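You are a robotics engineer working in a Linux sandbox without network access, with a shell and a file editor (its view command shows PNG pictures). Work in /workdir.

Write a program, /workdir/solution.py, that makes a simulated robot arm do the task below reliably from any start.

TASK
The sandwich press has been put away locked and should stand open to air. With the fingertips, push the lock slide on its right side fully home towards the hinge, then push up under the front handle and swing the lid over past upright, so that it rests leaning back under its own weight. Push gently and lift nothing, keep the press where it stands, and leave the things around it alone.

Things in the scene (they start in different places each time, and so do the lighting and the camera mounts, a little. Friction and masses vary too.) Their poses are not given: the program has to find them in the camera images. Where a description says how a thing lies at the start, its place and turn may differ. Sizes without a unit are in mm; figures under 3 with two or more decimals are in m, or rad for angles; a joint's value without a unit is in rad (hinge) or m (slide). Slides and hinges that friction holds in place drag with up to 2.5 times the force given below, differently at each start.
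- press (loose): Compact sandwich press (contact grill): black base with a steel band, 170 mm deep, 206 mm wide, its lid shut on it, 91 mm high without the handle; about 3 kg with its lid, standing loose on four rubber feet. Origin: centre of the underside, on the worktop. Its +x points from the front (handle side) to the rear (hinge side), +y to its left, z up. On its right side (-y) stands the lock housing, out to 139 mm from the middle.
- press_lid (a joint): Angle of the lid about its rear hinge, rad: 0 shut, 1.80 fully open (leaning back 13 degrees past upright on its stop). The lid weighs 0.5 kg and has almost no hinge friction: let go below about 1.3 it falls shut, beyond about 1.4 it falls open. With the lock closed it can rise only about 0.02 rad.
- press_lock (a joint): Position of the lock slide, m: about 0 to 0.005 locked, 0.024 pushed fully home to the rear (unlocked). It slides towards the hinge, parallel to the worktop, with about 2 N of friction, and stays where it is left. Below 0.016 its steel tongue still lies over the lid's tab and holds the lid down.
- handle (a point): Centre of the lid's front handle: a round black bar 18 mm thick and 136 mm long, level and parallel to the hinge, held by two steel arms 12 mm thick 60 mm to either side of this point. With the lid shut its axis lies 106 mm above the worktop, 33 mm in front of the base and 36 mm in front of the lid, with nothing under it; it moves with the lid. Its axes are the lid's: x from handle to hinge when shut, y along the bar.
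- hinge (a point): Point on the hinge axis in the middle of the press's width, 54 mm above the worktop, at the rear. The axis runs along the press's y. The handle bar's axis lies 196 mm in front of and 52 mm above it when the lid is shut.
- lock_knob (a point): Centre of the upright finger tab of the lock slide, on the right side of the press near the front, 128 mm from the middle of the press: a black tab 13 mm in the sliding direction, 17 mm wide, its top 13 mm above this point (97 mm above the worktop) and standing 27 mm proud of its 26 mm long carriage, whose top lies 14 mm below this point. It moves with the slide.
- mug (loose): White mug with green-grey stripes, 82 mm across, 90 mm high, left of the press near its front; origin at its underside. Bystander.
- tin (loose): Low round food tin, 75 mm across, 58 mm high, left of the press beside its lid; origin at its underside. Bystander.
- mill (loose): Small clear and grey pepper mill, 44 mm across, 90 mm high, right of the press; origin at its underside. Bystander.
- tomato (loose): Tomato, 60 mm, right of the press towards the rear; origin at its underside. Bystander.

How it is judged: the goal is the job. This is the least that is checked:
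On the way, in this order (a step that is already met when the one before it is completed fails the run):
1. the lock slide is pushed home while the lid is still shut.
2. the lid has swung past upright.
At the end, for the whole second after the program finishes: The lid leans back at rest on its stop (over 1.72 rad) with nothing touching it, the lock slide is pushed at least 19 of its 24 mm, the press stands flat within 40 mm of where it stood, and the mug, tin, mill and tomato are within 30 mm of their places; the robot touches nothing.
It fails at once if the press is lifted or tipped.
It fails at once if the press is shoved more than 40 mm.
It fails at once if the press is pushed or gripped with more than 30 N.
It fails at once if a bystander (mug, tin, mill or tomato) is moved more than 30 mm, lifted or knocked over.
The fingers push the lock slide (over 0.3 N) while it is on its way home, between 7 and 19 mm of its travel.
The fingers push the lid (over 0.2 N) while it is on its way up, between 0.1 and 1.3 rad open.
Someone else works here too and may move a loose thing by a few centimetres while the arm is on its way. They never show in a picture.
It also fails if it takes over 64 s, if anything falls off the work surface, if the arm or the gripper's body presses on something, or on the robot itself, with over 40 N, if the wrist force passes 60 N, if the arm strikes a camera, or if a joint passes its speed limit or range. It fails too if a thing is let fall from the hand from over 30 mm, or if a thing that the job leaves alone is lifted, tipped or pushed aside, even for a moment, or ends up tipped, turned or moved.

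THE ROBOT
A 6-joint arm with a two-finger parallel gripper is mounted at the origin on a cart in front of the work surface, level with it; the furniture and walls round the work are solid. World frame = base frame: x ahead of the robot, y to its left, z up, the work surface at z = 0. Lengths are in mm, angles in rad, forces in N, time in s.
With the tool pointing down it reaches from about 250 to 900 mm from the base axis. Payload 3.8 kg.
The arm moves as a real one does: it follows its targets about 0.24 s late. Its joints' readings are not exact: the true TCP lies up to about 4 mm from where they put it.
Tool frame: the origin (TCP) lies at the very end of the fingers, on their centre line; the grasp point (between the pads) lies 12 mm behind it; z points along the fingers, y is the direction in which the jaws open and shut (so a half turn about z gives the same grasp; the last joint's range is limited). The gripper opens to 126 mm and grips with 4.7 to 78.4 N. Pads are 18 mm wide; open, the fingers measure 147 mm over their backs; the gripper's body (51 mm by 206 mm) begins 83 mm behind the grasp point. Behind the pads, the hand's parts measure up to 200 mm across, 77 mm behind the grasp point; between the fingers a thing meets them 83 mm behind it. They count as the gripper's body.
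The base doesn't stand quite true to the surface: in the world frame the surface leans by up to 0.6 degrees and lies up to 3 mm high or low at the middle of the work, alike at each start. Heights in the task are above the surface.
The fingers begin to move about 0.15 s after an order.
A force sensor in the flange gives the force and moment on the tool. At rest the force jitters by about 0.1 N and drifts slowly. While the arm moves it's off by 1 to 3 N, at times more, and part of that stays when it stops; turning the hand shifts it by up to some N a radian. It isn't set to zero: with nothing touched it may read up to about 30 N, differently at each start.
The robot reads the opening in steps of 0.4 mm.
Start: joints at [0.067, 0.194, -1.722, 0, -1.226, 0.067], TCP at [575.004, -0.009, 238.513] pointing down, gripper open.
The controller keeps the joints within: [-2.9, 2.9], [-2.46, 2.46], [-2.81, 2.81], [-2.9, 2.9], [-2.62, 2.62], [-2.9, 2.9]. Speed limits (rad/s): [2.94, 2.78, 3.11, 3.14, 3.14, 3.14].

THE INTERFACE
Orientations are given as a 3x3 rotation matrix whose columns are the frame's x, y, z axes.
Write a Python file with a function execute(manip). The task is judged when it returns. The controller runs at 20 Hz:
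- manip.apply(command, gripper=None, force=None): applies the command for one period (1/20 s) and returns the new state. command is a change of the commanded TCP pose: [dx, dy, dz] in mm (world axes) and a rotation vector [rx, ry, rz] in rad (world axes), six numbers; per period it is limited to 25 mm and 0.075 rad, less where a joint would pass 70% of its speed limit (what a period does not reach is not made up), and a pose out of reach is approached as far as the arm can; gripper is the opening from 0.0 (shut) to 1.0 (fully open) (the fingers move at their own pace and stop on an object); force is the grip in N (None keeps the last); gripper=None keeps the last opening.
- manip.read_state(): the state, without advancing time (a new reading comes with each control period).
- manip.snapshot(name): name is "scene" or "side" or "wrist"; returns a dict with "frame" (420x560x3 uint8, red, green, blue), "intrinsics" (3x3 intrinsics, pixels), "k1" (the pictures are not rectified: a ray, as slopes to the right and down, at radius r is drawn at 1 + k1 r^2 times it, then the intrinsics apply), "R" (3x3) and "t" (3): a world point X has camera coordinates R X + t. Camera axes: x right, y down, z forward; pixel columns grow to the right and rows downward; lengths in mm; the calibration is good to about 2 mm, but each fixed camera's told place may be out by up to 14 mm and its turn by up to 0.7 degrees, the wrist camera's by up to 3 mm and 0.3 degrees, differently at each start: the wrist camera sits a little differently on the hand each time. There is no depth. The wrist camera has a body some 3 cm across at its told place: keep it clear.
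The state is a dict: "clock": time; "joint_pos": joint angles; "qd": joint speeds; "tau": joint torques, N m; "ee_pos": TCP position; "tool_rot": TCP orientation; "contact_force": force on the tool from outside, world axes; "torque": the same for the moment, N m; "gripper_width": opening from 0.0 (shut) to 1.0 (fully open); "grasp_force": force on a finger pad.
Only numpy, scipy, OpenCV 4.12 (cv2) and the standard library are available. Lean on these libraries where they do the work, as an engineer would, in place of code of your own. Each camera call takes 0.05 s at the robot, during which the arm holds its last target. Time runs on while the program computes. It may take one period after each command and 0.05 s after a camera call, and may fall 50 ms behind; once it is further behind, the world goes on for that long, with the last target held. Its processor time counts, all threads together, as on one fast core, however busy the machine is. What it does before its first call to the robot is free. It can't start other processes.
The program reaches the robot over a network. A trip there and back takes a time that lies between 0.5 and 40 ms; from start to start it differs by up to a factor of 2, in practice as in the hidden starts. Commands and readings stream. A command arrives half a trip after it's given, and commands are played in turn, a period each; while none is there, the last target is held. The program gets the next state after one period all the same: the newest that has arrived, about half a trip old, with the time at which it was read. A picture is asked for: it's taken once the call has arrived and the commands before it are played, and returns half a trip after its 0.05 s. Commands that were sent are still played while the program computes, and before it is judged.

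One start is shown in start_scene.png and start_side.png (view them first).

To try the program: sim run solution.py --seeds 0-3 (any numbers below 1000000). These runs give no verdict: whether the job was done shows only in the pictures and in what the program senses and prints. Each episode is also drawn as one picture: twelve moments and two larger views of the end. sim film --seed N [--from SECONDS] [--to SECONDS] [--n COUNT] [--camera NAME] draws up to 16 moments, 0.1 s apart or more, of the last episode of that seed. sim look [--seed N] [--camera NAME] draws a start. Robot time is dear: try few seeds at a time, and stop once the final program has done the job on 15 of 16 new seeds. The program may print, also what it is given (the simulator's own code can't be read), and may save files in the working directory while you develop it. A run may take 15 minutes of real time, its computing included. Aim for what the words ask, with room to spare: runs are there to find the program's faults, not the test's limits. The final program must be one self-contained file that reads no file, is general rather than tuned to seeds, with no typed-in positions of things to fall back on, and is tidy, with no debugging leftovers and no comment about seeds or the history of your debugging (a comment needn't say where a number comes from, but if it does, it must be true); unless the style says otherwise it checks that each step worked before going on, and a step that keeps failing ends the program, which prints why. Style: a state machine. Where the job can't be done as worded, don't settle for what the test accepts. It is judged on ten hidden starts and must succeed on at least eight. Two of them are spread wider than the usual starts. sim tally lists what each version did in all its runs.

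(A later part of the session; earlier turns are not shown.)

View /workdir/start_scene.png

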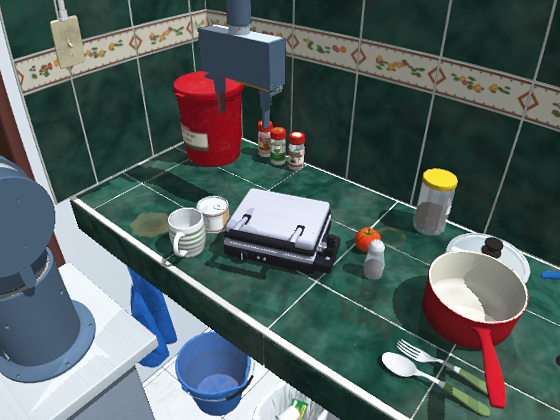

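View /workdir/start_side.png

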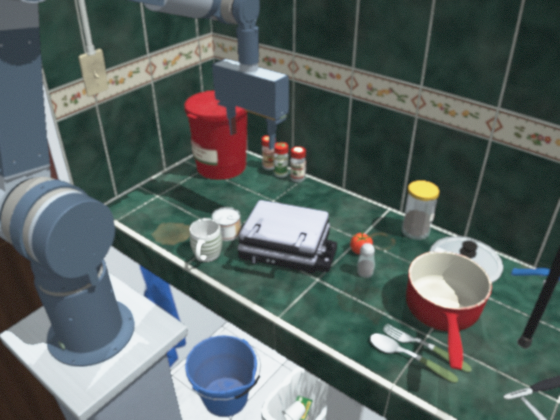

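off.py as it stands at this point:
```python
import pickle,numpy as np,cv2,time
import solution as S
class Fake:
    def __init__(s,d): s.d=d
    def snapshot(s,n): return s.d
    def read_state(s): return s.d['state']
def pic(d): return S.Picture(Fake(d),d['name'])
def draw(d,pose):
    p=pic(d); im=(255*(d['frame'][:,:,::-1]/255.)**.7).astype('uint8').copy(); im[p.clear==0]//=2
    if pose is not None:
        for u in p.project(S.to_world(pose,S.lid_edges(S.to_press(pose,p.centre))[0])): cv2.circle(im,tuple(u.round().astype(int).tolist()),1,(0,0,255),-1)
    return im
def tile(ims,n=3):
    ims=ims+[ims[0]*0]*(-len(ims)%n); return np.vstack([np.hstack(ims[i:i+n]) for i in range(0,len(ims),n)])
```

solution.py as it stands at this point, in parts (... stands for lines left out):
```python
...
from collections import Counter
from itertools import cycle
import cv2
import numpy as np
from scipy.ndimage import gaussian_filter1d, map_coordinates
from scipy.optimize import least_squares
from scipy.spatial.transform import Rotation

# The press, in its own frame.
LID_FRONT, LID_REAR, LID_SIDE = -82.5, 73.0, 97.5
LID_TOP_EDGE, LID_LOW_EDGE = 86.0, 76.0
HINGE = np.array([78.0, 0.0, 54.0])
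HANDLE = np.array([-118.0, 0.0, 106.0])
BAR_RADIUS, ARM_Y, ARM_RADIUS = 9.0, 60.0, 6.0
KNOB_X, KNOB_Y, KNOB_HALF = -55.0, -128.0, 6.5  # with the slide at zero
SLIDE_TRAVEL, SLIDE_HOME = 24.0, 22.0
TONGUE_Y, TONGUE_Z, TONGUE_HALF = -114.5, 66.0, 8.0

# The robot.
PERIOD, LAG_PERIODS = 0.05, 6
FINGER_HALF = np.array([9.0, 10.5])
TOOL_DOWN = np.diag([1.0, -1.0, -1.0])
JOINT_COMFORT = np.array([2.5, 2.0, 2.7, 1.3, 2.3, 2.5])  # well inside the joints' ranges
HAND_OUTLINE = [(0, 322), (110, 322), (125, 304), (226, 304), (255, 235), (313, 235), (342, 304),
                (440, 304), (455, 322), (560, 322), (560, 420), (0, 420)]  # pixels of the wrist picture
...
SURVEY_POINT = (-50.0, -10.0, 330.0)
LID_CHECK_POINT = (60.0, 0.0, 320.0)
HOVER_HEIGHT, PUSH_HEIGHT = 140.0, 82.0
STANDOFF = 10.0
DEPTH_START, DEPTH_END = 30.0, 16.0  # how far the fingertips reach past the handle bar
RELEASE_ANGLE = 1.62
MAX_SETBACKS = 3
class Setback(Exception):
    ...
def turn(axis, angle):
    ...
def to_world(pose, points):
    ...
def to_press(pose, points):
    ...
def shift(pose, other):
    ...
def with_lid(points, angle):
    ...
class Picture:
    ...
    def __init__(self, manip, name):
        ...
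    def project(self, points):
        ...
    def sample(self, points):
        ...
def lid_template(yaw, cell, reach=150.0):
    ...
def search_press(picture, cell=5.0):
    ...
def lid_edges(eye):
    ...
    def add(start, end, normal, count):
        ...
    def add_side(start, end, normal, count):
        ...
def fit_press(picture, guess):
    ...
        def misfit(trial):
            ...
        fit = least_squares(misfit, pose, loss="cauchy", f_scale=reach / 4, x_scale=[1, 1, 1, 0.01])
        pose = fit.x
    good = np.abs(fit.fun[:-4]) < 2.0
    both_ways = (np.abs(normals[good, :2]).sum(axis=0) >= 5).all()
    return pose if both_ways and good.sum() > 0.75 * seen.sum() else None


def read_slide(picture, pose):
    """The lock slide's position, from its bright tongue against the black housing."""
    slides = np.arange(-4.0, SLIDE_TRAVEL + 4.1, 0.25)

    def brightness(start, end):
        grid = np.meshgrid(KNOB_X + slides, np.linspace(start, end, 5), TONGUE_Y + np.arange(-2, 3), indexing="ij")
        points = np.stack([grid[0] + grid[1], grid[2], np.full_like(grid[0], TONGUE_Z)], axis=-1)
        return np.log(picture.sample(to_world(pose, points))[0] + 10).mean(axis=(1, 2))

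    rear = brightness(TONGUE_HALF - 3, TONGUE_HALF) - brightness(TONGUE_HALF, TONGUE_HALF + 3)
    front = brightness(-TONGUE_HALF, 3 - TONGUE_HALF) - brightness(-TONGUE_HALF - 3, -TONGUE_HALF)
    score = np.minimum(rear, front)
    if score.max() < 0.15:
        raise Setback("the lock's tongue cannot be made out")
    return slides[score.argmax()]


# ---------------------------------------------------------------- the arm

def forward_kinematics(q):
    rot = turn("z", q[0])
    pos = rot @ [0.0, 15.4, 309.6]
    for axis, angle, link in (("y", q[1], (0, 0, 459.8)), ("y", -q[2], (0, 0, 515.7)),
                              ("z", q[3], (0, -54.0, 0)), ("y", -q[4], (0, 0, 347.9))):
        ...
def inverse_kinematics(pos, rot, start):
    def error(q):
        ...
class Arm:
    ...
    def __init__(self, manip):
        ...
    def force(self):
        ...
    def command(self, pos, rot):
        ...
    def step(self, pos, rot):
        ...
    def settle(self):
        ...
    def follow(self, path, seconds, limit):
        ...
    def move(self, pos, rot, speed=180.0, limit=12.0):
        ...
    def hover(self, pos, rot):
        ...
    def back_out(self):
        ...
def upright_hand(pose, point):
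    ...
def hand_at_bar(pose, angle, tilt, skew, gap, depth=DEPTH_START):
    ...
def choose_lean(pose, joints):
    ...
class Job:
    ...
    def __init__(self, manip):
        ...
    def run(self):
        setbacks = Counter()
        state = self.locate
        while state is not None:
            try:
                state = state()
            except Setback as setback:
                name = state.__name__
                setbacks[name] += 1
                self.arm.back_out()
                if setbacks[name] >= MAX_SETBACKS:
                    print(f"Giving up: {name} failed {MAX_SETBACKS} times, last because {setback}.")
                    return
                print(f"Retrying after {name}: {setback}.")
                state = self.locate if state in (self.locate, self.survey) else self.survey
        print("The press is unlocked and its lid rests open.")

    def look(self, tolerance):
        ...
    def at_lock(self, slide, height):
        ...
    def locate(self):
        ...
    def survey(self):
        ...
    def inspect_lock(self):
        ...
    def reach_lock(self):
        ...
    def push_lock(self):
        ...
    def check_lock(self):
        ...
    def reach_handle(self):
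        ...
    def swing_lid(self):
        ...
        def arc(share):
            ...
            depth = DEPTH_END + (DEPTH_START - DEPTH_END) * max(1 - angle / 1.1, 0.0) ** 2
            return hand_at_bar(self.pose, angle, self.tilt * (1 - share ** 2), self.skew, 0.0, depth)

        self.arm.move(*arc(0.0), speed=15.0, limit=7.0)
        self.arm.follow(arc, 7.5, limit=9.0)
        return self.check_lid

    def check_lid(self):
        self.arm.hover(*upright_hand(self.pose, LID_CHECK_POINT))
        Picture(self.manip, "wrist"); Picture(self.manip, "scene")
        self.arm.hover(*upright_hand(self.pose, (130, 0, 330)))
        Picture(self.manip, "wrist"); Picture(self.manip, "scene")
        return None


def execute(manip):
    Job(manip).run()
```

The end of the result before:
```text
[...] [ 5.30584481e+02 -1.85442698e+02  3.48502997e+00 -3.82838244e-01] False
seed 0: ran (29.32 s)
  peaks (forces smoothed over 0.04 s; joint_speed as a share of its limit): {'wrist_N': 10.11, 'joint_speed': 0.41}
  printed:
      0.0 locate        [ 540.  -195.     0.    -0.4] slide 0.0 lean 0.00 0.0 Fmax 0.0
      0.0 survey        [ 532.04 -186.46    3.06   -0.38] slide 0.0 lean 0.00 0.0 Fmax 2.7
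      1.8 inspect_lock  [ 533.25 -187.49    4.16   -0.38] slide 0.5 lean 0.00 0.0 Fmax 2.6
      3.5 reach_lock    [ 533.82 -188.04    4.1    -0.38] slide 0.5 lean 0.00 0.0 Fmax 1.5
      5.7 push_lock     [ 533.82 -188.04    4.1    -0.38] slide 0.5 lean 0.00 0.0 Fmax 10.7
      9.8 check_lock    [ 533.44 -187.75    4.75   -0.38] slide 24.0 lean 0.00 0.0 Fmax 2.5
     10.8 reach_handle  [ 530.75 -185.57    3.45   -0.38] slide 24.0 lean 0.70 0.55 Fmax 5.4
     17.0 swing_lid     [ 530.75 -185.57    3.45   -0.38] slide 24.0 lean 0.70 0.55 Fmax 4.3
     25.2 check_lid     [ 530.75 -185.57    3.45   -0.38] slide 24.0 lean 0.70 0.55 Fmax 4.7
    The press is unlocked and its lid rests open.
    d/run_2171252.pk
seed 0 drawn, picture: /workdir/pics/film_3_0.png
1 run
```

```bash
cd /workdir; python3 -c "
from off import *
np.set_printoptions(suppress=True,linewidth=150)
log,pics=pickle.load(open('d/run_2171252.pk','rb'))
pose=log[-1]['pose']
cv2.imwrite('m.png',tile([cv2.resize(draw(d,None),None,fx=1.5,fy=1.5) for d in pics[-4:]],2))
f0=[s for s in log if s['clock']<17][-1]['contact_force']
for s in log[::4]:
  if 17<s['clock']<26.5: print(round(s['clock'],2),S.to_press(pose,s['ee_pos']).round(1),((s['contact_force']-f0)@S.turn('z',pose[3])).round(1))
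"; sim film --seed 0 --from 17 --to 26.5 --n 16 --camera scene
```

View /workdir/m.png

```text
17.22 [-124.6    8.3   64.3] [0.1 0.3 0.3]
17.42 [-124.6    8.3   64.3] [-0.1 -0.1 -0.1]
17.62 [-125.5   10.2   64.2] [-0.8  0.5 -1. ]
17.82 [-120.4   11.6   70. ] [-0.5  0.5  0.6]
18.02 [-119.    11.2   71.5] [-0.6  0.7 -0. ]
18.22 [-118.6   10.7   72.6] [-0.5  0.7 -1.9]
18.42 [-118.2   10.3   74.8] [-1.2  1.5 -1.5]
18.62 [-117.1    9.6   78.3] [-2.3  2.8 -1.4]
18.82 [-115.7    8.6   82.9] [-2.7  3.4 -1.5]
19.02 [-114.2    8.9   88.9] [-0.6  0.5 -2. ]
19.22 [-112.5    9.    95.7] [-1.   1.  -1.3]
19.42 [-110.4    9.   103.1] [-0.6  0.3 -1.9]
19.62 [-107.5    8.8  111.4] [-0.3  1.3 -1.6]
19.82 [-104.     8.5  120.4] [-0.9  0.  -1.3]
20.02 [-99.8   8.2 129.9] [-1.   1.1 -2.3]
20.22 [-94.7   7.8 139.8] [-1.2  0.1 -1.6]
20.42 [-88.8   7.4 149.8] [-0.3  1.  -1.7]
20.62 [-82.   7. 160.] [-0.2  1.1 -2.1]
20.82 [-74.1   6.5 170.9] [-1.2  0.2 -1.7]
21.02 [-64.8   6.  183.7] [-1.2  0.9 -1.3]
21.22 [-55.5   5.7 193.4] [ 0.4  0.7 -0.6]
21.42 [-45.5   5.3 202.2] [-0.8  1.6 -1.1]
21.62 [-34.9   5.  210.3] [-1.1  0.9 -1.6]
21.82 [-23.7   4.7 217.2] [-0.5  1.5 -0.3]
22.02 [-12.1   4.3 220.6] [-1.6  0.9  0.2]
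22.22 [ -0.4   4.  224.6] [-1.5  0.6  0.4]
22.42 [ 11.5   3.7 228.8] [-1.7  0.6  0.1]
22.62 [ 23.4   3.4 232.2] [-2.  -0.2  0.6]
22.82 [ 35.    3.1 234.7] [-0.9  1.7 -0.2]
23.02 [ 46.2   2.8 236.4] [-1.7  0.5  0.4]
23.22 [ 56.8   2.5 237.5] [-1.3  0.8  0.3]
23.42 [ 66.8   2.2 238. ] [-0.7  0.9 -0. ]
23.62 [ 76.1   1.9 238. ] [-0.5  0.2 -0.9]
23.82 [ 84.6   1.6 237.6] [ 0.2  0.7 -0.6]
24.02 [ 92.2   1.3 236.9] [-0.8  0.8 -1.2]
24.22 [ 98.8   1.1 236. ] [0.  0.9 0.2]
24.42 [104.6   0.9 235.1] [-0.5  0.1  0.1]
24.62 [109.3   0.7 234.3] [-0.6  1.3 -0.2]
24.82 [113.    0.5 233.5] [-1.2  0.4 -0.9]
25.02 [115.7   0.4 232.9] [-0.4  0.3 -0.5]
25.22 [117.3   0.4 232.5] [-0.4  0.3 -0.6]
25.42 [117.5   0.3 232.6] [-0.2  0.9 -0.2]
25.62 [113.4   0.5 237.9] [ 0.8  0.3 -1.7]
25.82 [101.2   0.8 261.4] [ 0.5  0.  -1.1]
26.02 [ 84.1   0.9 289. ] [ 1.3  0.3 -0.1]
26.22 [ 70.7   1.1 311. ] [ 1.6  1.  -1.3]
26.42 [ 64.7   0.5 319. ] [ 3.2  0.1 -0.4]
picture: /workdir/pics/part_0_0.png
```

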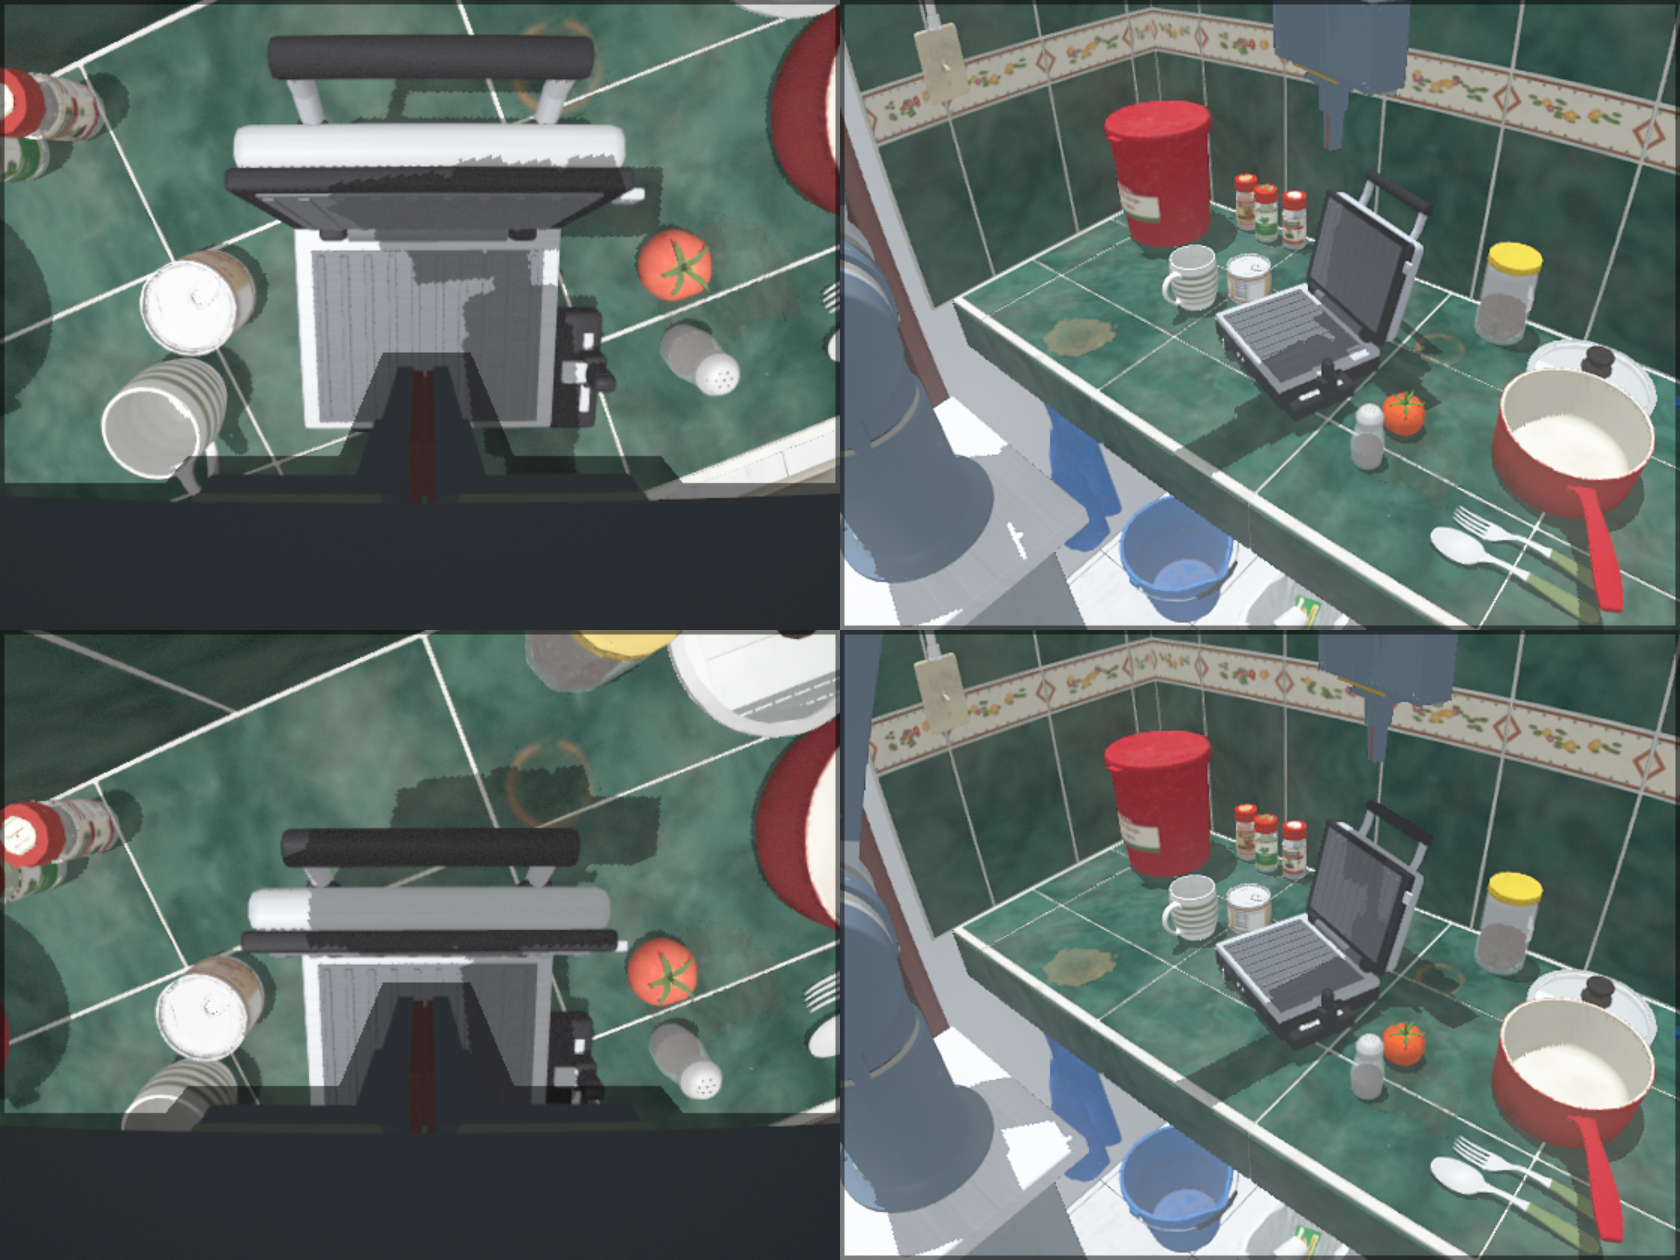

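View /workdir/pics/part_0_0.png

```bash
cd /workdir; python3 -c "
from off import *
np.set_printoptions(suppress=True,linewidth=150,precision=2)
log,pics=pickle.load(open('d/run_2171252.pk','rb'))
pose=log[-1]['pose']
for d in (pics[-4],pics[-2]):
  p=pic(d);zs=np.arange(50,125,1.5)
  print(p.sample(S.to_world(pose,S.with_lid([[[-82,y,z] for y in range(-40,41,10)] for z in zs],1.8)))[0].mean(1).round())
f0=[s for s in log if s['clock']<10.8][-1]['contact_force']
for s in log[::2]:
  if 11<s['clock']<17.8 or 8.5<s['clock']<10: print(round(s['clock'],2),S.to_press(pose,s['ee_pos']).round(1),((s['contact_force']-f0)@S.turn('z',pose[3])).round(1),s['joint_pos'][2:])
"
```

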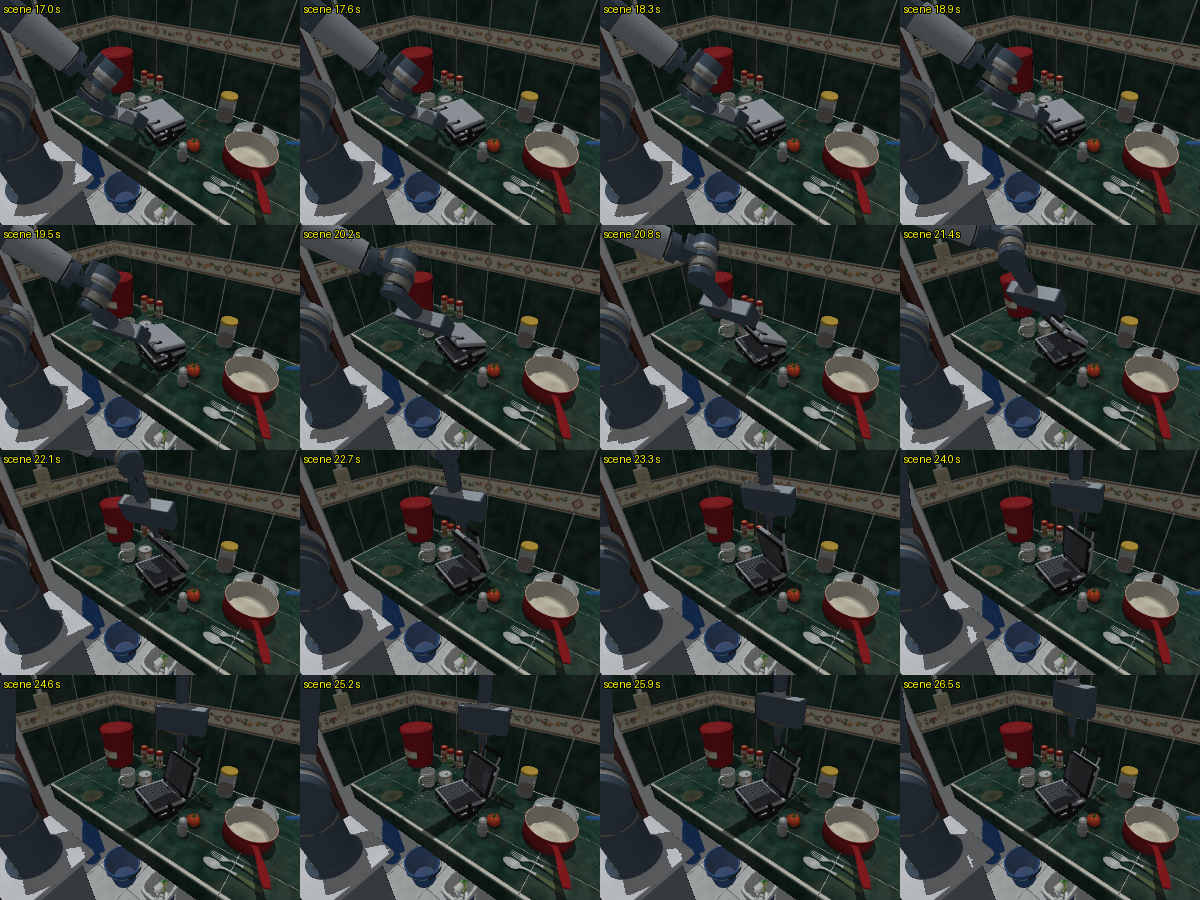

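```text
[ 51.  52.  53.  55.  23.  24.  27.  30.  32.  36.  37.  32. 148. 194. 205. 218. 234. 233. 227. 223. 220. 219. 215. 200. 183. 155.  38.  34.  48.
  50.  50.  50.  50.  51.  52.  55.  46.  52.  52.  51.  36.  30.  33.  36.  38.  41.  43.  45.  45.  44.]
[ 96. 193. 203. 117.  60.  27.  25.  26.  26.  26.  26.  24.  41. 108. 114. 117. 119. 120. 118. 117. 117. 117. 118. 117. 117. 113. 111.  80.  34.
  36.  37.  34.  40.  37.  28.  22.  21.  21.  23.  24.  26.  27.  26.  25.  24.  23.  21.  22.  34.  35.]
8.56 [ -45.5 -129.    83.6] [-3.8 -3.1  0.1] [-1.98  0.   -0.9  -0.13]
8.66 [ -44.8 -129.    83.6] [-4.  -3.7 -0.6] [-1.97  0.   -0.9  -0.13]
8.76 [ -44.2 -129.    83.6] [-3.7 -2.9 -0.3] [-1.97  0.   -0.9  -0.13]
8.86 [ -43.6 -129.    83.6] [-4.  -3.3 -0.6] [-1.97  0.   -0.9  -0.13]
8.96 [ -43.  -129.    83.6] [-3.8 -3.6 -0.3] [-1.97  0.   -0.9  -0.13]
9.06 [ -42.4 -129.    83.6] [-4.4 -3.8 -0.4] [-1.97  0.   -0.9  -0.13]
9.16 [ -41.8 -129.    83.6] [-4.  -3.4 -0.4] [-1.97  0.   -0.9  -0.13]
9.26 [ -41.2 -129.    83.6] [-4.9 -3.8  0.4] [-1.97  0.   -0.9  -0.13]
9.36 [ -41.1 -129.    83.5] [-7.  -3.8  2.9] [-1.96  0.   -0.91 -0.13]
9.46 [ -41.1 -129.    83.5] [-8.4 -4.2  4.7] [-1.96  0.   -0.91 -0.13]
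9.56 [ -41.1 -129.    83.5] [-8.3 -3.9  4.6] [-1.96  0.   -0.91 -0.13]
9.66 [ -41.3 -128.9   83.3] [-2.  -1.5  2.5] [-1.96  0.   -0.91 -0.13]
9.76 [ -44.4 -128.5   82.5] [ 0.7 -0.  -0.2] [-1.97  0.   -0.91 -0.13]
9.86 [ -48.7 -128.    82.4] [-0.5  0.1 -0.1] [-1.98  0.   -0.9  -0.13]
9.96 [ -51.8 -127.6   83.4] [-0.4 -0.3 -0.5] [-1.99  0.   -0.9  -0.13]
11.01 [ -76.  -128.8  141.7] [ 0.4  0.4 -0.5] [-2.    0.   -1.01 -0.14]
11.11 [ -79.  -126.9  141.6] [ 0.2 -1.6 -0.9] [-2.01  0.   -1.01 -0.15]
11.21 [ -84.6 -118.   141.4] [-1.   0.3 -1. ] [-2.03  0.   -1.01 -0.17]
11.31 [ -92.7 -102.9  141.6] [-0.3 -1.1  0.1] [-2.05  0.   -1.01 -0.2 ]
11.41 [-102.6  -84.8  141.9] [ 0.2 -1.1 -1.9] [-2.08  0.   -1.01 -0.24]
11.51 [-113.5  -65.2  142.2] [-1.5  0.3 -1.9] [-2.1   0.   -1.01 -0.28]
11.61 [-124.2  -45.7  142.4] [-3.1 -0.5  0. ] [-2.13  0.   -1.01 -0.32]
11.71 [-133.6  -28.5  142.5] [-2.7  0.1  0.3] [-2.15  0.   -1.01 -0.35]
11.81 [-140.8  -15.2  142.7] [-3.7  0.  -0. ] [-2.17  0.   -1.01 -0.37]
11.91 [-144.9   -7.   142.8] [-2.7  0.7  0.4] [-2.18  0.   -1.01 -0.38]
12.01 [-146.    -3.2  142.7] [-3.2 -0.5 -1. ] [-2.18  0.   -1.01 -0.39]
12.11 [-146.    -1.9  142.5] [-3.2 -0.2 -0.1] [-2.18  0.   -1.01 -0.39]
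12.21 [-146.1   -1.4  142.3] [-3.6 -0.3 -0.2] [-2.18  0.   -1.01 -0.4 ]
12.36 [-146.2   -1.1  142.3] [-3.6  0.1 -0.5] [-2.18  0.   -1.01 -0.4 ]
12.46 [-146.1   -0.9  142.2] [-4.1  0.  -0.2] [-2.18  0.   -1.01 -0.4 ]
12.56 [-145.9   -0.7  141.9] [-3.7  0.3 -0.2] [-2.18  0.   -1.   -0.4 ]
12.66 [-145.6   -0.6  141.2] [-3.2  0.3  0.3] [-2.18  0.   -1.   -0.4 ]
12.76 [-145.1   -0.5  140. ] [-3.6  0.3  0.7] [-2.19  0.   -0.99 -0.4 ]
12.86 [-145.1   -0.5  136.7] [-3.5 -0.2  0.1] [-2.19  0.   -0.99 -0.4 ]
12.96 [-145.6   -0.6  131.3] [-3.  -0.3  0.8] [-2.19  0.   -0.98 -0.4 ]
13.06 [-146.2   -0.7  125.3] [-3.2  0.3  0.3] [-2.2   0.   -0.96 -0.4 ]
13.16 [-146.5   -0.7  119.4] [-3.2  0.2  0.4] [-2.2   0.   -0.95 -0.4 ]
13.26 [-146.7   -0.7  113.4] [-3.8 -0.1 -0.3] [-2.21  0.   -0.94 -0.4 ]
13.36 [-146.8   -0.8  107.3] [-3.5  0.   0.1] [-2.21  0.   -0.92 -0.4 ]
13.46 [-147.    -0.8  101.3] [-4.3  0.4  0.6] [-2.22  0.   -0.91 -0.4 ]
13.56 [-147.2   -0.8   95.6] [-3.8 -0.1 -0.2] [-2.22  0.   -0.89 -0.4 ]
13.66 [-147.3   -0.8   90.4] [-3.3 -0.5 -0.3] [-2.23  0.   -0.88 -0.4 ]
13.76 [-147.4   -0.9   85.7] [-3.2  0.2 -0.3] [-2.23  0.   -0.87 -0.4 ]
13.86 [-147.5   -0.9   81.9] [-4.1 -0.1  0.2] [-2.23  0.   -0.86 -0.4 ]
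13.96 [-147.6   -0.9   79.1] [-5.  -0.4  0.8] [-2.24  0.   -0.85 -0.4 ]
14.06 [-147.6   -0.9   77.2] [-4.2  0.7  0.1] [-2.24  0.   -0.85 -0.4 ]
14.16 [-147.4   -1.    76.3] [-3.8  0.5  0.1] [-2.24  0.   -0.85 -0.4 ]
14.26 [-147.3   -1.1   75.4] [-3.8  0.1  0. ] [-2.24  0.   -0.84 -0.41]
14.36 [-147.9   -1.4   73.5] [-3.5 -0.1 -0.1] [-2.24  0.01 -0.83 -0.41]
14.46 [-148.4   -1.4   72. ] [-3.2 -0.4 -0.3] [-2.25  0.01 -0.82 -0.42]
14.56 [-147.5   -1.1   72.3] [-3.5 -0.4 -0. ] [-2.26  0.03 -0.8  -0.43]
14.66 [-146.3   -0.6   72.9] [-3.8 -0.1 -0.5] [-2.27  0.04 -0.78 -0.45]
14.76 [-145.2   -0.1   72.9] [-3.5  0.  -0.3] [-2.29  0.06 -0.76 -0.47]
14.86 [-144.3    0.5   72.3] [-3.8 -0.5 -0.2] [-2.31  0.08 -0.73 -0.5 ]
14.96 [-143.4    1.1   71.5] [-4.   0.1  0.4] [-2.32  0.11 -0.7  -0.54]
15.06 [-142.4    1.9   70.7] [-4.   0.1  0.7] [-2.34  0.15 -0.66 -0.58]
15.16 [-141.3    2.7   69.8] [-4.4 -0.2 -0. ] [-2.36  0.19 -0.63 -0.63]
15.26 [-140.1    3.5   69. ] [-3.7 -0.2  0.1] [-2.38  0.25 -0.59 -0.7 ]
15.36 [-138.9    4.4   68.3] [-3.2 -0.4 -0.2] [-2.4   0.31 -0.56 -0.78]
15.46 [-137.6    5.2   67.5] [-3.7  0.7  0.8] [-2.42  0.39 -0.53 -0.87]
15.56 [-136.4    6.    66.9] [-3.1 -0.9  0.4] [-2.43  0.48 -0.5  -0.97]
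15.66 [-135.1    6.6   66.2] [-2.2  0.4 -0.3] [-2.45  0.58 -0.49 -1.09]
15.76 [-133.9    7.1   65.7] [-2.7  0.8  0.4] [-2.46  0.68 -0.48 -1.22]
15.86 [-132.3    7.3   65.8] [-4.   0.3  0.3] [-2.47  0.79 -0.47 -1.34]
15.96 [-129.5    6.5   67.1] [-3.7  0.8  0.2] [-2.48  0.89 -0.47 -1.47]
16.06 [-126.5    4.5   68. ] [-2.7 -0.2  0.6] [-2.49  0.98 -0.47 -1.59]
16.16 [-125.6    4.5   67.6] [-3.7  0.3  0.3] [-2.5   1.06 -0.49 -1.69]
16.26 [-124.9    4.4   67.1] [-3.5  0.1  0.7] [-2.5   1.13 -0.5  -1.78]
16.36 [-124.1    4.2   66.9] [-3.6 -0.2  0.8] [-2.51  1.18 -0.51 -1.85]
16.46 [-123.5    4.    66.7] [-3.4 -0.1  0.8] [-2.51  1.22 -0.52 -1.9 ]
16.56 [-123.1    4.    66.6] [-3.4 -0.1  0.4] [-2.51  1.25 -0.53 -1.93]
16.66 [-123.3    5.3   66.3] [-3.8  0.3  0.7] [-2.51  1.26 -0.54 -1.95]
16.76 [-123.6    6.5   65.6] [-4.   0.5  0.4] [-2.51  1.26 -0.54 -1.96]
16.86 [-124.1    7.4   64.9] [-3.1  0.1  0.6] [-2.51  1.27 -0.54 -1.96]
16.96 [-124.3    7.9   64.5] [-3.2 -0.4  0.4] [-2.51  1.27 -0.54 -1.96]
17.12 [-124.5    8.2   64.3] [-3.1 -0.   1.1] [-2.51  1.27 -0.54 -1.96]
17.22 [-124.6    8.3   64.3] [-3.1 -0.1  0.8] [-2.51  1.27 -0.54 -1.96]
17.32 [-124.6    8.3   64.3] [-3.1 -0.2  0.8] [-2.51  1.27 -0.54 -1.96]
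17.42 [-124.6    8.3   64.3] [-3.2 -0.5  0.3] [-2.51  1.27 -0.54 -1.95]
17.52 [-125.3    8.7   63.8] [-3.4 -0.5 -0.1] [-2.51  1.26 -0.54 -1.94]
17.62 [-125.5   10.2   64.2] [-3.9  0.1 -0.5] [-2.51  1.26 -0.54 -1.93]
17.72 [-122.9   11.1   67.2] [-4.9  0.8  0.5] [-2.51  1.25 -0.54 -1.92]
```

```bash
cd /workdir; python3 - <<'E'
s=open('solution.py').read()
a=s.index('def read_slide');b=s.index('# ---------------------------------------------------------------- the arm')
s=s[:a]+'''def find_band(picture, pose, places, points_at, half_width):
    """Which of `places` shows a bright band with dark on both sides; None if none does.

    points_at(place, across) gives press points along a line `across` mm off the band's middle.
    """
    offsets = half_width + np.array([0.5, 1.5, 2.5, -0.5, -1.5, -2.5])
    points = [[points_at(place, across) for across in np.append(offsets, -offsets)] for place in places]
    level = np.log(picture.sample(to_world(pose, points))[0] + 10).reshape(len(places), 2, 2, -1).mean(axis=-1)
    score = (level[:, :, 1] - level[:, :, 0]).min(axis=1)
    return places[score.argmax()] if score.max() > 0.15 else None


def read_slide(picture, pose):
    """The lock slide's position, from its steel tongue against the black housing."""
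    def tongue(slide, across):
        return [(KNOB_X + slide + across, TONGUE_Y + dy, TONGUE_Z) for dy in range(-2, 3)]

    slide = find_band(picture, pose, np.arange(-4.0, SLIDE_TRAVEL + 4.1, 0.25), tongue, TONGUE_HALF)
    if slide is None:
        raise Setback("the lock's tongue cannot be made out")
    return slide


def read_open_lid(picture, pose):
    """The angle of the raised lid, from its steel front face seen from above."""
    def face(angle, across):
        return with_lid([(LID_FRONT, y, LID_FACE_Z + across) for y in range(-45, 46, 10)], angle)

    angle = find_band(picture, pose, np.arange(1.5, 1.95, 0.004), face, LID_FACE_HALF)
    if angle is None:
        raise Setback("the lid is not standing open")
    return angle


'''+s[b:]
a=s.index('    def check_lid');b=s.index('def execute')
s=s[:a]+'''    def check_lid(self):
        """Draw the hand clear and see that the lid rests on its stop."""
        self.arm.hover(*upright_hand(self.pose, LID_CHECK_POINT))
        angle = read_open_lid(Picture(self.manip, "wrist"), self.pose)
        if angle < LID_OPEN:
            raise Setback(f"the lid stands at only {angle:.2f} rad")
        print(f"Done: the slide is at {self.slide:.1f} mm and the lid rests at {angle:.2f} rad.")
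        return None


'''+s[b:]
s=s.replace('''        print("The press is unlocked and its lid rests open.")\n''','')
s=s.replace("LID_TOP_EDGE, LID_LOW_EDGE = 86.0, 76.0\n","LID_TOP_EDGE, LID_LOW_EDGE = 86.0, 76.0\nLID_FACE_Z, LID_FACE_HALF = 78.0, 10.5\nLID_OPEN = 1.74\n")
open('solution.py','w').write(s)
h=open('hook.py').read()
h=h.replace("    finally:\n        n=","    finally:\n        r.snapshot('scene')\n        n=")
open('hook.py','w').write(h)
E
python3 -c "
from off import *
log,pics=pickle.load(open('d/run_2171252.pk','rb'));pose=log[-1]['pose']
for i in (-4,-2): t=time.time();print(S.read_open_lid(pic(pics[i]),pose),time.time()-t)
for i in (2,3,4): p=pic(pics[i]);print(S.read_slide(p,S.fit_press(p,pose)))
"
cat solution.py hook.py > dev.py; sim run dev.py --seeds 1,2,9,14,21,35 || sim run dev.py --seeds 1-4
```

```text
1.7960000000000003 0.0695648193359375
1.8120000000000003 0.0651712417602539
0.25
-0.25
24.0
seed 1: ran (37.47 s)
  peaks (forces smoothed over 0.04 s; joint_speed as a share of its limit): {'wrist_N': 1.38, 'joint_speed': 0.14}
  printed:
      0.0 locate        [ 590.  -120.     0.    -0.1] slide 0.0 lean 0.00 0.0 Fmax 0.0
      0.0 survey        [ 580.14 -113.03    3.37   -0.04] slide 0.0 lean 0.00 0.0 Fmax 2.5
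      1.4 inspect_lock  [ 584.98 -120.41   17.53   -0.08] slide 5.0 lean 0.00 0.0 Fmax 2.4
      3.2 reach_lock    [ 586.78 -123.12   17.65   -0.1 ] slide 5.0 lean 0.00 0.0 Fmax 1.1
      5.0 push_lock     [ 586.78 -123.12   17.65   -0.1 ] slide 5.0 lean 0.00 0.0 Fmax 1.3
     10.4 check_lock    [ 585.19 -121.82   19.11   -0.08] slide 5.0 lean 0.00 0.0 Fmax 3.5
    Retrying after check_lock: the lock's tongue cannot be made out.
     11.8 survey        [ 580.13 -113.04    3.79   -0.04] slide 5.0 lean 0.00 0.0 Fmax 2.9
     13.5 inspect_lock  [ 584.96 -120.41   17.57   -0.07] slide 5.0 lean 0.00 0.0 Fmax 2.3
     15.4 reach_lock    [ 586.82 -123.12   17.58   -0.1 ] slide 5.0 lean 0.00 0.0 Fmax 1.4
     17.2 push_lock     [ 586.82 -123.12   17.58   -0.1 ] slide 5.0 lean 0.00 0.0 Fmax 1.3
     22.5 check_lock    [ 585.15 -121.82   19.05   -0.08] slide 5.0 lean 0.00 0.0 Fmax 2.0
    Retrying after check_lock: the lock's tongue cannot be made out.
     23.9 survey        [ 580.03 -113.03    3.67   -0.04] slide 5.0 lean 0.00 0.0 Fmax 2.4
     25.7 inspect_lock  [ 584.87 -120.28   17.14   -0.07] slide 5.0 lean 0.00 0.0 Fmax 2.2
     27.5 reach_lock    [ 586.66 -123.05   17.35   -0.1 ] slide 5.0 lean 0.00 0.0 Fmax 1.3
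     29.3 push_lock     [ 586.66 -123.05   17.35   -0.1 ] slide 5.0 lean 0.00 0.0 Fmax 1.8
     34.7 check_lock    [ 585.24 -121.8    19.02   -0.08] slide 5.0 lean 0.00 0.0 Fmax 2.7
    Giving up: check_lock failed 3 times, last because the lock's tongue cannot be made out.
    d/run_2172604.pk
seed 2: ran (31.52 s, 0.05 s of it while the program computed)
  peaks (forces smoothed over 0.04 s; joint_speed as a share of its limit): {'wrist_N': 10.62, 'joint_speed': 0.34}
  printed:
      0.0 locate        [ 535.  -135.     0.    -0.7] slide 0.0 lean 0.00 0.0 Fmax 0.0
      0.0 survey        [ 543.5  -134.78    2.09   -0.68] slide 0.0 lean 0.00 0.0 Fmax 2.5
      1.6 inspect_lock  [ 543.5  -134.78    2.09   -0.68] slide 0.0 lean 0.00 0.0 Fmax 2.5
    Retrying after inspect_lock: the press is not where it was.
      3.8 survey        [ 543.53 -134.77    2.18   -0.68] slide 0.0 lean 0.00 0.0 Fmax 3.3
      5.5 inspect_lock  [ 545.59 -135.02    3.33   -0.69] slide 2.0 lean 0.00 0.0 Fmax 2.5
      7.3 reach_lock    [ 546.21 -135.4     3.46   -0.68] slide 2.0 lean 0.00 0.0 Fmax 1.9
      9.4 push_lock     [ 546.21 -135.4     3.46   -0.68] slide 2.0 lean 0.00 0.0 Fmax 11.2
     13.6 check_lock    [ 545.78 -135.2     4.13   -0.68] slide 23.75 lean 0.00 0.0 Fmax 2.7
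     14.6 reach_handle  [ 545.61 -134.71    2.39   -0.68] slide 23.75 lean 0.70 -0.3 Fmax 2.6
     20.7 swing_lid     [ 545.61 -134.71    2.39   -0.68] slide 23.75 lean 0.70 -0.3 Fmax 3.1
    Done: the slide is at 23.8 mm and the lid rests at 1.78 rad.
     29.0 check_lid     [ 545.61 -134.71    2.39   -0.68] slide 23.75 lean 0.70 -0.3 Fmax 3.5
    d/run_2172529.pk
seed 9: ran (38.57 s)
  peaks (forces smoothed over 0.04 s; joint_speed as a share of its limit): {'wrist_N': 1.38, 'joint_speed': 0.26}
  printed:
      0.0 locate        [ 490.  -205.     0.     0.1] slide 0.0 lean 0.00 0.0 Fmax 0.0
      0.0 survey        [ 489.69 -214.55    1.86    0.05] slide 0.0 lean 0.00 0.0 Fmax 2.7
      2.0 inspect_lock  [ 495.62 -220.41   15.8     0.01] slide 3.0 lean 0.00 0.0 Fmax 3.8
      4.0 reach_lock    [ 497.5  -222.58   15.99   -0.  ] slide 3.0 lean 0.00 0.0 Fmax 2.0
      5.8 push_lock     [ 497.5  -222.58   15.99   -0.  ] slide 3.0 lean 0.00 0.0 Fmax 1.3
     11.1 check_lock    [ 495.84 -221.52   17.41    0.01] slide 3.5 lean 0.00 0.0 Fmax 2.4
    Retrying after check_lock: the slide stands at 4 of 24 mm.
     12.5 survey        [ 489.65 -214.49    1.72    0.05] slide 3.5 lean 0.00 0.0 Fmax 3.3
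     14.4 inspect_lock  [ 495.54 -220.42   15.55    0.01] slide 3.0 lean 0.00 0.0 Fmax 3.4
     16.3 reach_lock    [ 497.51 -222.59   15.99   -0.  ] slide 3.0 lean 0.00 0.0 Fmax 1.5
     18.1 push_lock     [ 497.51 -222.59   15.99   -0.  ] slide 3.0 lean 0.00 0.0 Fmax 1.6
     23.5 check_lock    [ 495.83 -221.58   17.4     0.01] slide 3.5 lean 0.00 0.0 Fmax 2.4
    Retrying after check_lock: the slide stands at 4 of 24 mm.
     24.9 survey        [ 489.67 -214.53    1.87    0.05] slide 3.5 lean 0.00 0.0 Fmax 2.8
     26.7 inspect_lock  [ 495.5  -220.31   15.45    0.01] slide 3.0 lean 0.00 0.0 Fmax 2.8
     28.7 reach_lock    [ 497.49 -222.55   15.9    -0.  ] slide 3.0 lean 0.00 0.0 Fmax 2.0
     30.5 push_lock     [ 497.49 -222.55   15.9    -0.  ] slide 3.0 lean 0.00 0.0 Fmax 1.7
     35.8 check_lock    [ 495.9  -221.51   17.23    0.01] slide 3.25 lean 0.00 0.0 Fmax 2.0
    Giving up: check_lock failed 3 times, last because the slide stands at 3 of 24 mm.
    d/run_2172614.pk
seed 14: ran (13.47 s)
  peaks (forces smoothed over 0.04 s; joint_speed as a share of its limit): {'wrist_N': 1.41, 'joint_speed': 0.15}
  printed:
      0.0 locate        [ 575.  -120.     0.    -0.1] slide 0.0 lean 0.00 0.0 Fmax 0.0
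      0.0 survey        [ 565.34 -134.05    2.16   -0.05] slide 0.0 lean 0.00 0.0 Fmax 3.0
      1.4 inspect_lock  [ 570.44 -141.43   17.32   -0.08] slide 0.0 lean 0.00 0.0 Fmax 2.0
    Retrying after inspect_lock: the lock's tongue cannot be made out.
      3.8 survey        [ 565.43 -133.85    2.12   -0.05] slide 0.0 lean 0.00 0.0 Fmax 3.0
      5.6 inspect_lock  [ 570.48 -141.49   17.81   -0.08] slide 0.0 lean 0.00 0.0 Fmax 2.7
    Retrying after inspect_lock: the lock's tongue cannot be made out.
      7.9 survey        [ 565.43 -133.84    2.27   -0.05] slide 0.0 lean 0.00 0.0 Fmax 2.3
      9.8 inspect_lock  [ 570.52 -141.45   17.54   -0.08] slide 0.0 lean 0.00 0.0 Fmax 2.2
    Giving up: inspect_lock failed 3 times, last because the lock's tongue cannot be made out.
    d/run_2172258.pk
seed 21: ran (27.37 s)
  peaks (forces smoothed over 0.04 s; joint_speed as a share of its limit): {'wrist_N': 9.61, 'joint_speed': 0.33}
  printed:
      0.0 locate        [ 565.  -185.     0.    -0.8] slide 0.0 lean 0.00 0.0 Fmax 0.0
      0.0 survey        [ 547.56 -188.57    2.07   -0.85] slide 0.0 lean 0.00 0.0 Fmax 2.2
      1.7 inspect_lock  [ 548.79 -189.9     3.12   -0.86] slide 2.25 lean 0.00 0.0 Fmax 2.5
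      3.5 reach_lock    [ 549.03 -190.32    3.74   -0.86] slide 2.25 lean 0.00 0.0 Fmax 2.0
      5.6 push_lock     [ 549.03 -190.32    3.74   -0.86] slide 2.25 lean 0.00 0.0 Fmax 9.5
      9.5 check_lock    [ 548.83 -190.44    4.18   -0.85] slide 23.75 lean 0.00 0.0 Fmax 2.9
     10.4 reach_handle  [ 547.81 -189.23    4.86   -0.85] slide 23.75 lean 0.70 -0.3 Fmax 2.5
     16.5 swing_lid     [ 547.81 -189.23    4.86   -0.85] slide 23.75 lean 0.70 -0.3 Fmax 7.8
    Done: the slide is at 23.8 mm and the lid rests at 1.79 rad.
     24.8 check_lid     [ 547.81 -189.23    4.86   -0.85] slide 23.75 lean 0.70 -0.3 Fmax 3.2
    d/run_2172662.pk
seed 35: ran (27.22 s)
  peaks (forces smoothed over 0.04 s; joint_speed as a share of its limit): {'wrist_N': 12.0, 'joint_speed': 0.35}
  printed:
      0.0 locate        [610.  -80.    0.    0.4] slide 0.0 lean 0.00 0.0 Fmax 0.0
      0.0 survey        [600.13 -60.99   1.72   0.39] slide 0.0 lean 0.00 0.0 Fmax 2.4
      1.2 inspect_lock  [601.07 -62.     2.38   0.39] slide 3.5 lean 0.00 0.0 Fmax 2.4
      3.1 reach_lock    [601.47 -62.13   1.6    0.39] slide 3.5 lean 0.00 0.0 Fmax 1.8
      5.3 push_lock     [601.47 -62.13   1.6    0.39] slide 3.5 lean 0.00 0.0 Fmax 12.2
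      9.4 check_lock    [601.07 -62.08   2.3    0.39] slide 23.75 lean 0.00 0.0 Fmax 2.3
     10.3 reach_handle  [600.48 -59.38   0.78   0.39] slide 23.75 lean 0.70 0.0 Fmax 3.8
     16.4 swing_lid     [600.48 -59.38   0.78   0.39] slide 23.75 lean 0.70 0.0 Fmax 3.7
    Done: the slide is at 23.8 mm and the lid rests at 1.76 rad.
     24.7 check_lid     [600.48 -59.38   0.78   0.39] slide 23.75 lean 0.70 0.0 Fmax 4.9
    d/run_2172881.pk
seed 1 drawn, picture: /workdir/pics/film_9_1.png
seed 2 drawn, picture: /workdir/pics/film_9_2.png
seed 9 drawn, picture: /workdir/pics/film_9_9.png
seed 14 drawn, picture: /workdir/pics/film_9_14.png
seed 21 drawn, picture: /workdir/pics/film_9_21.png
seed 35 drawn, picture: /workdir/pics/film_9_35.png
6 run
```

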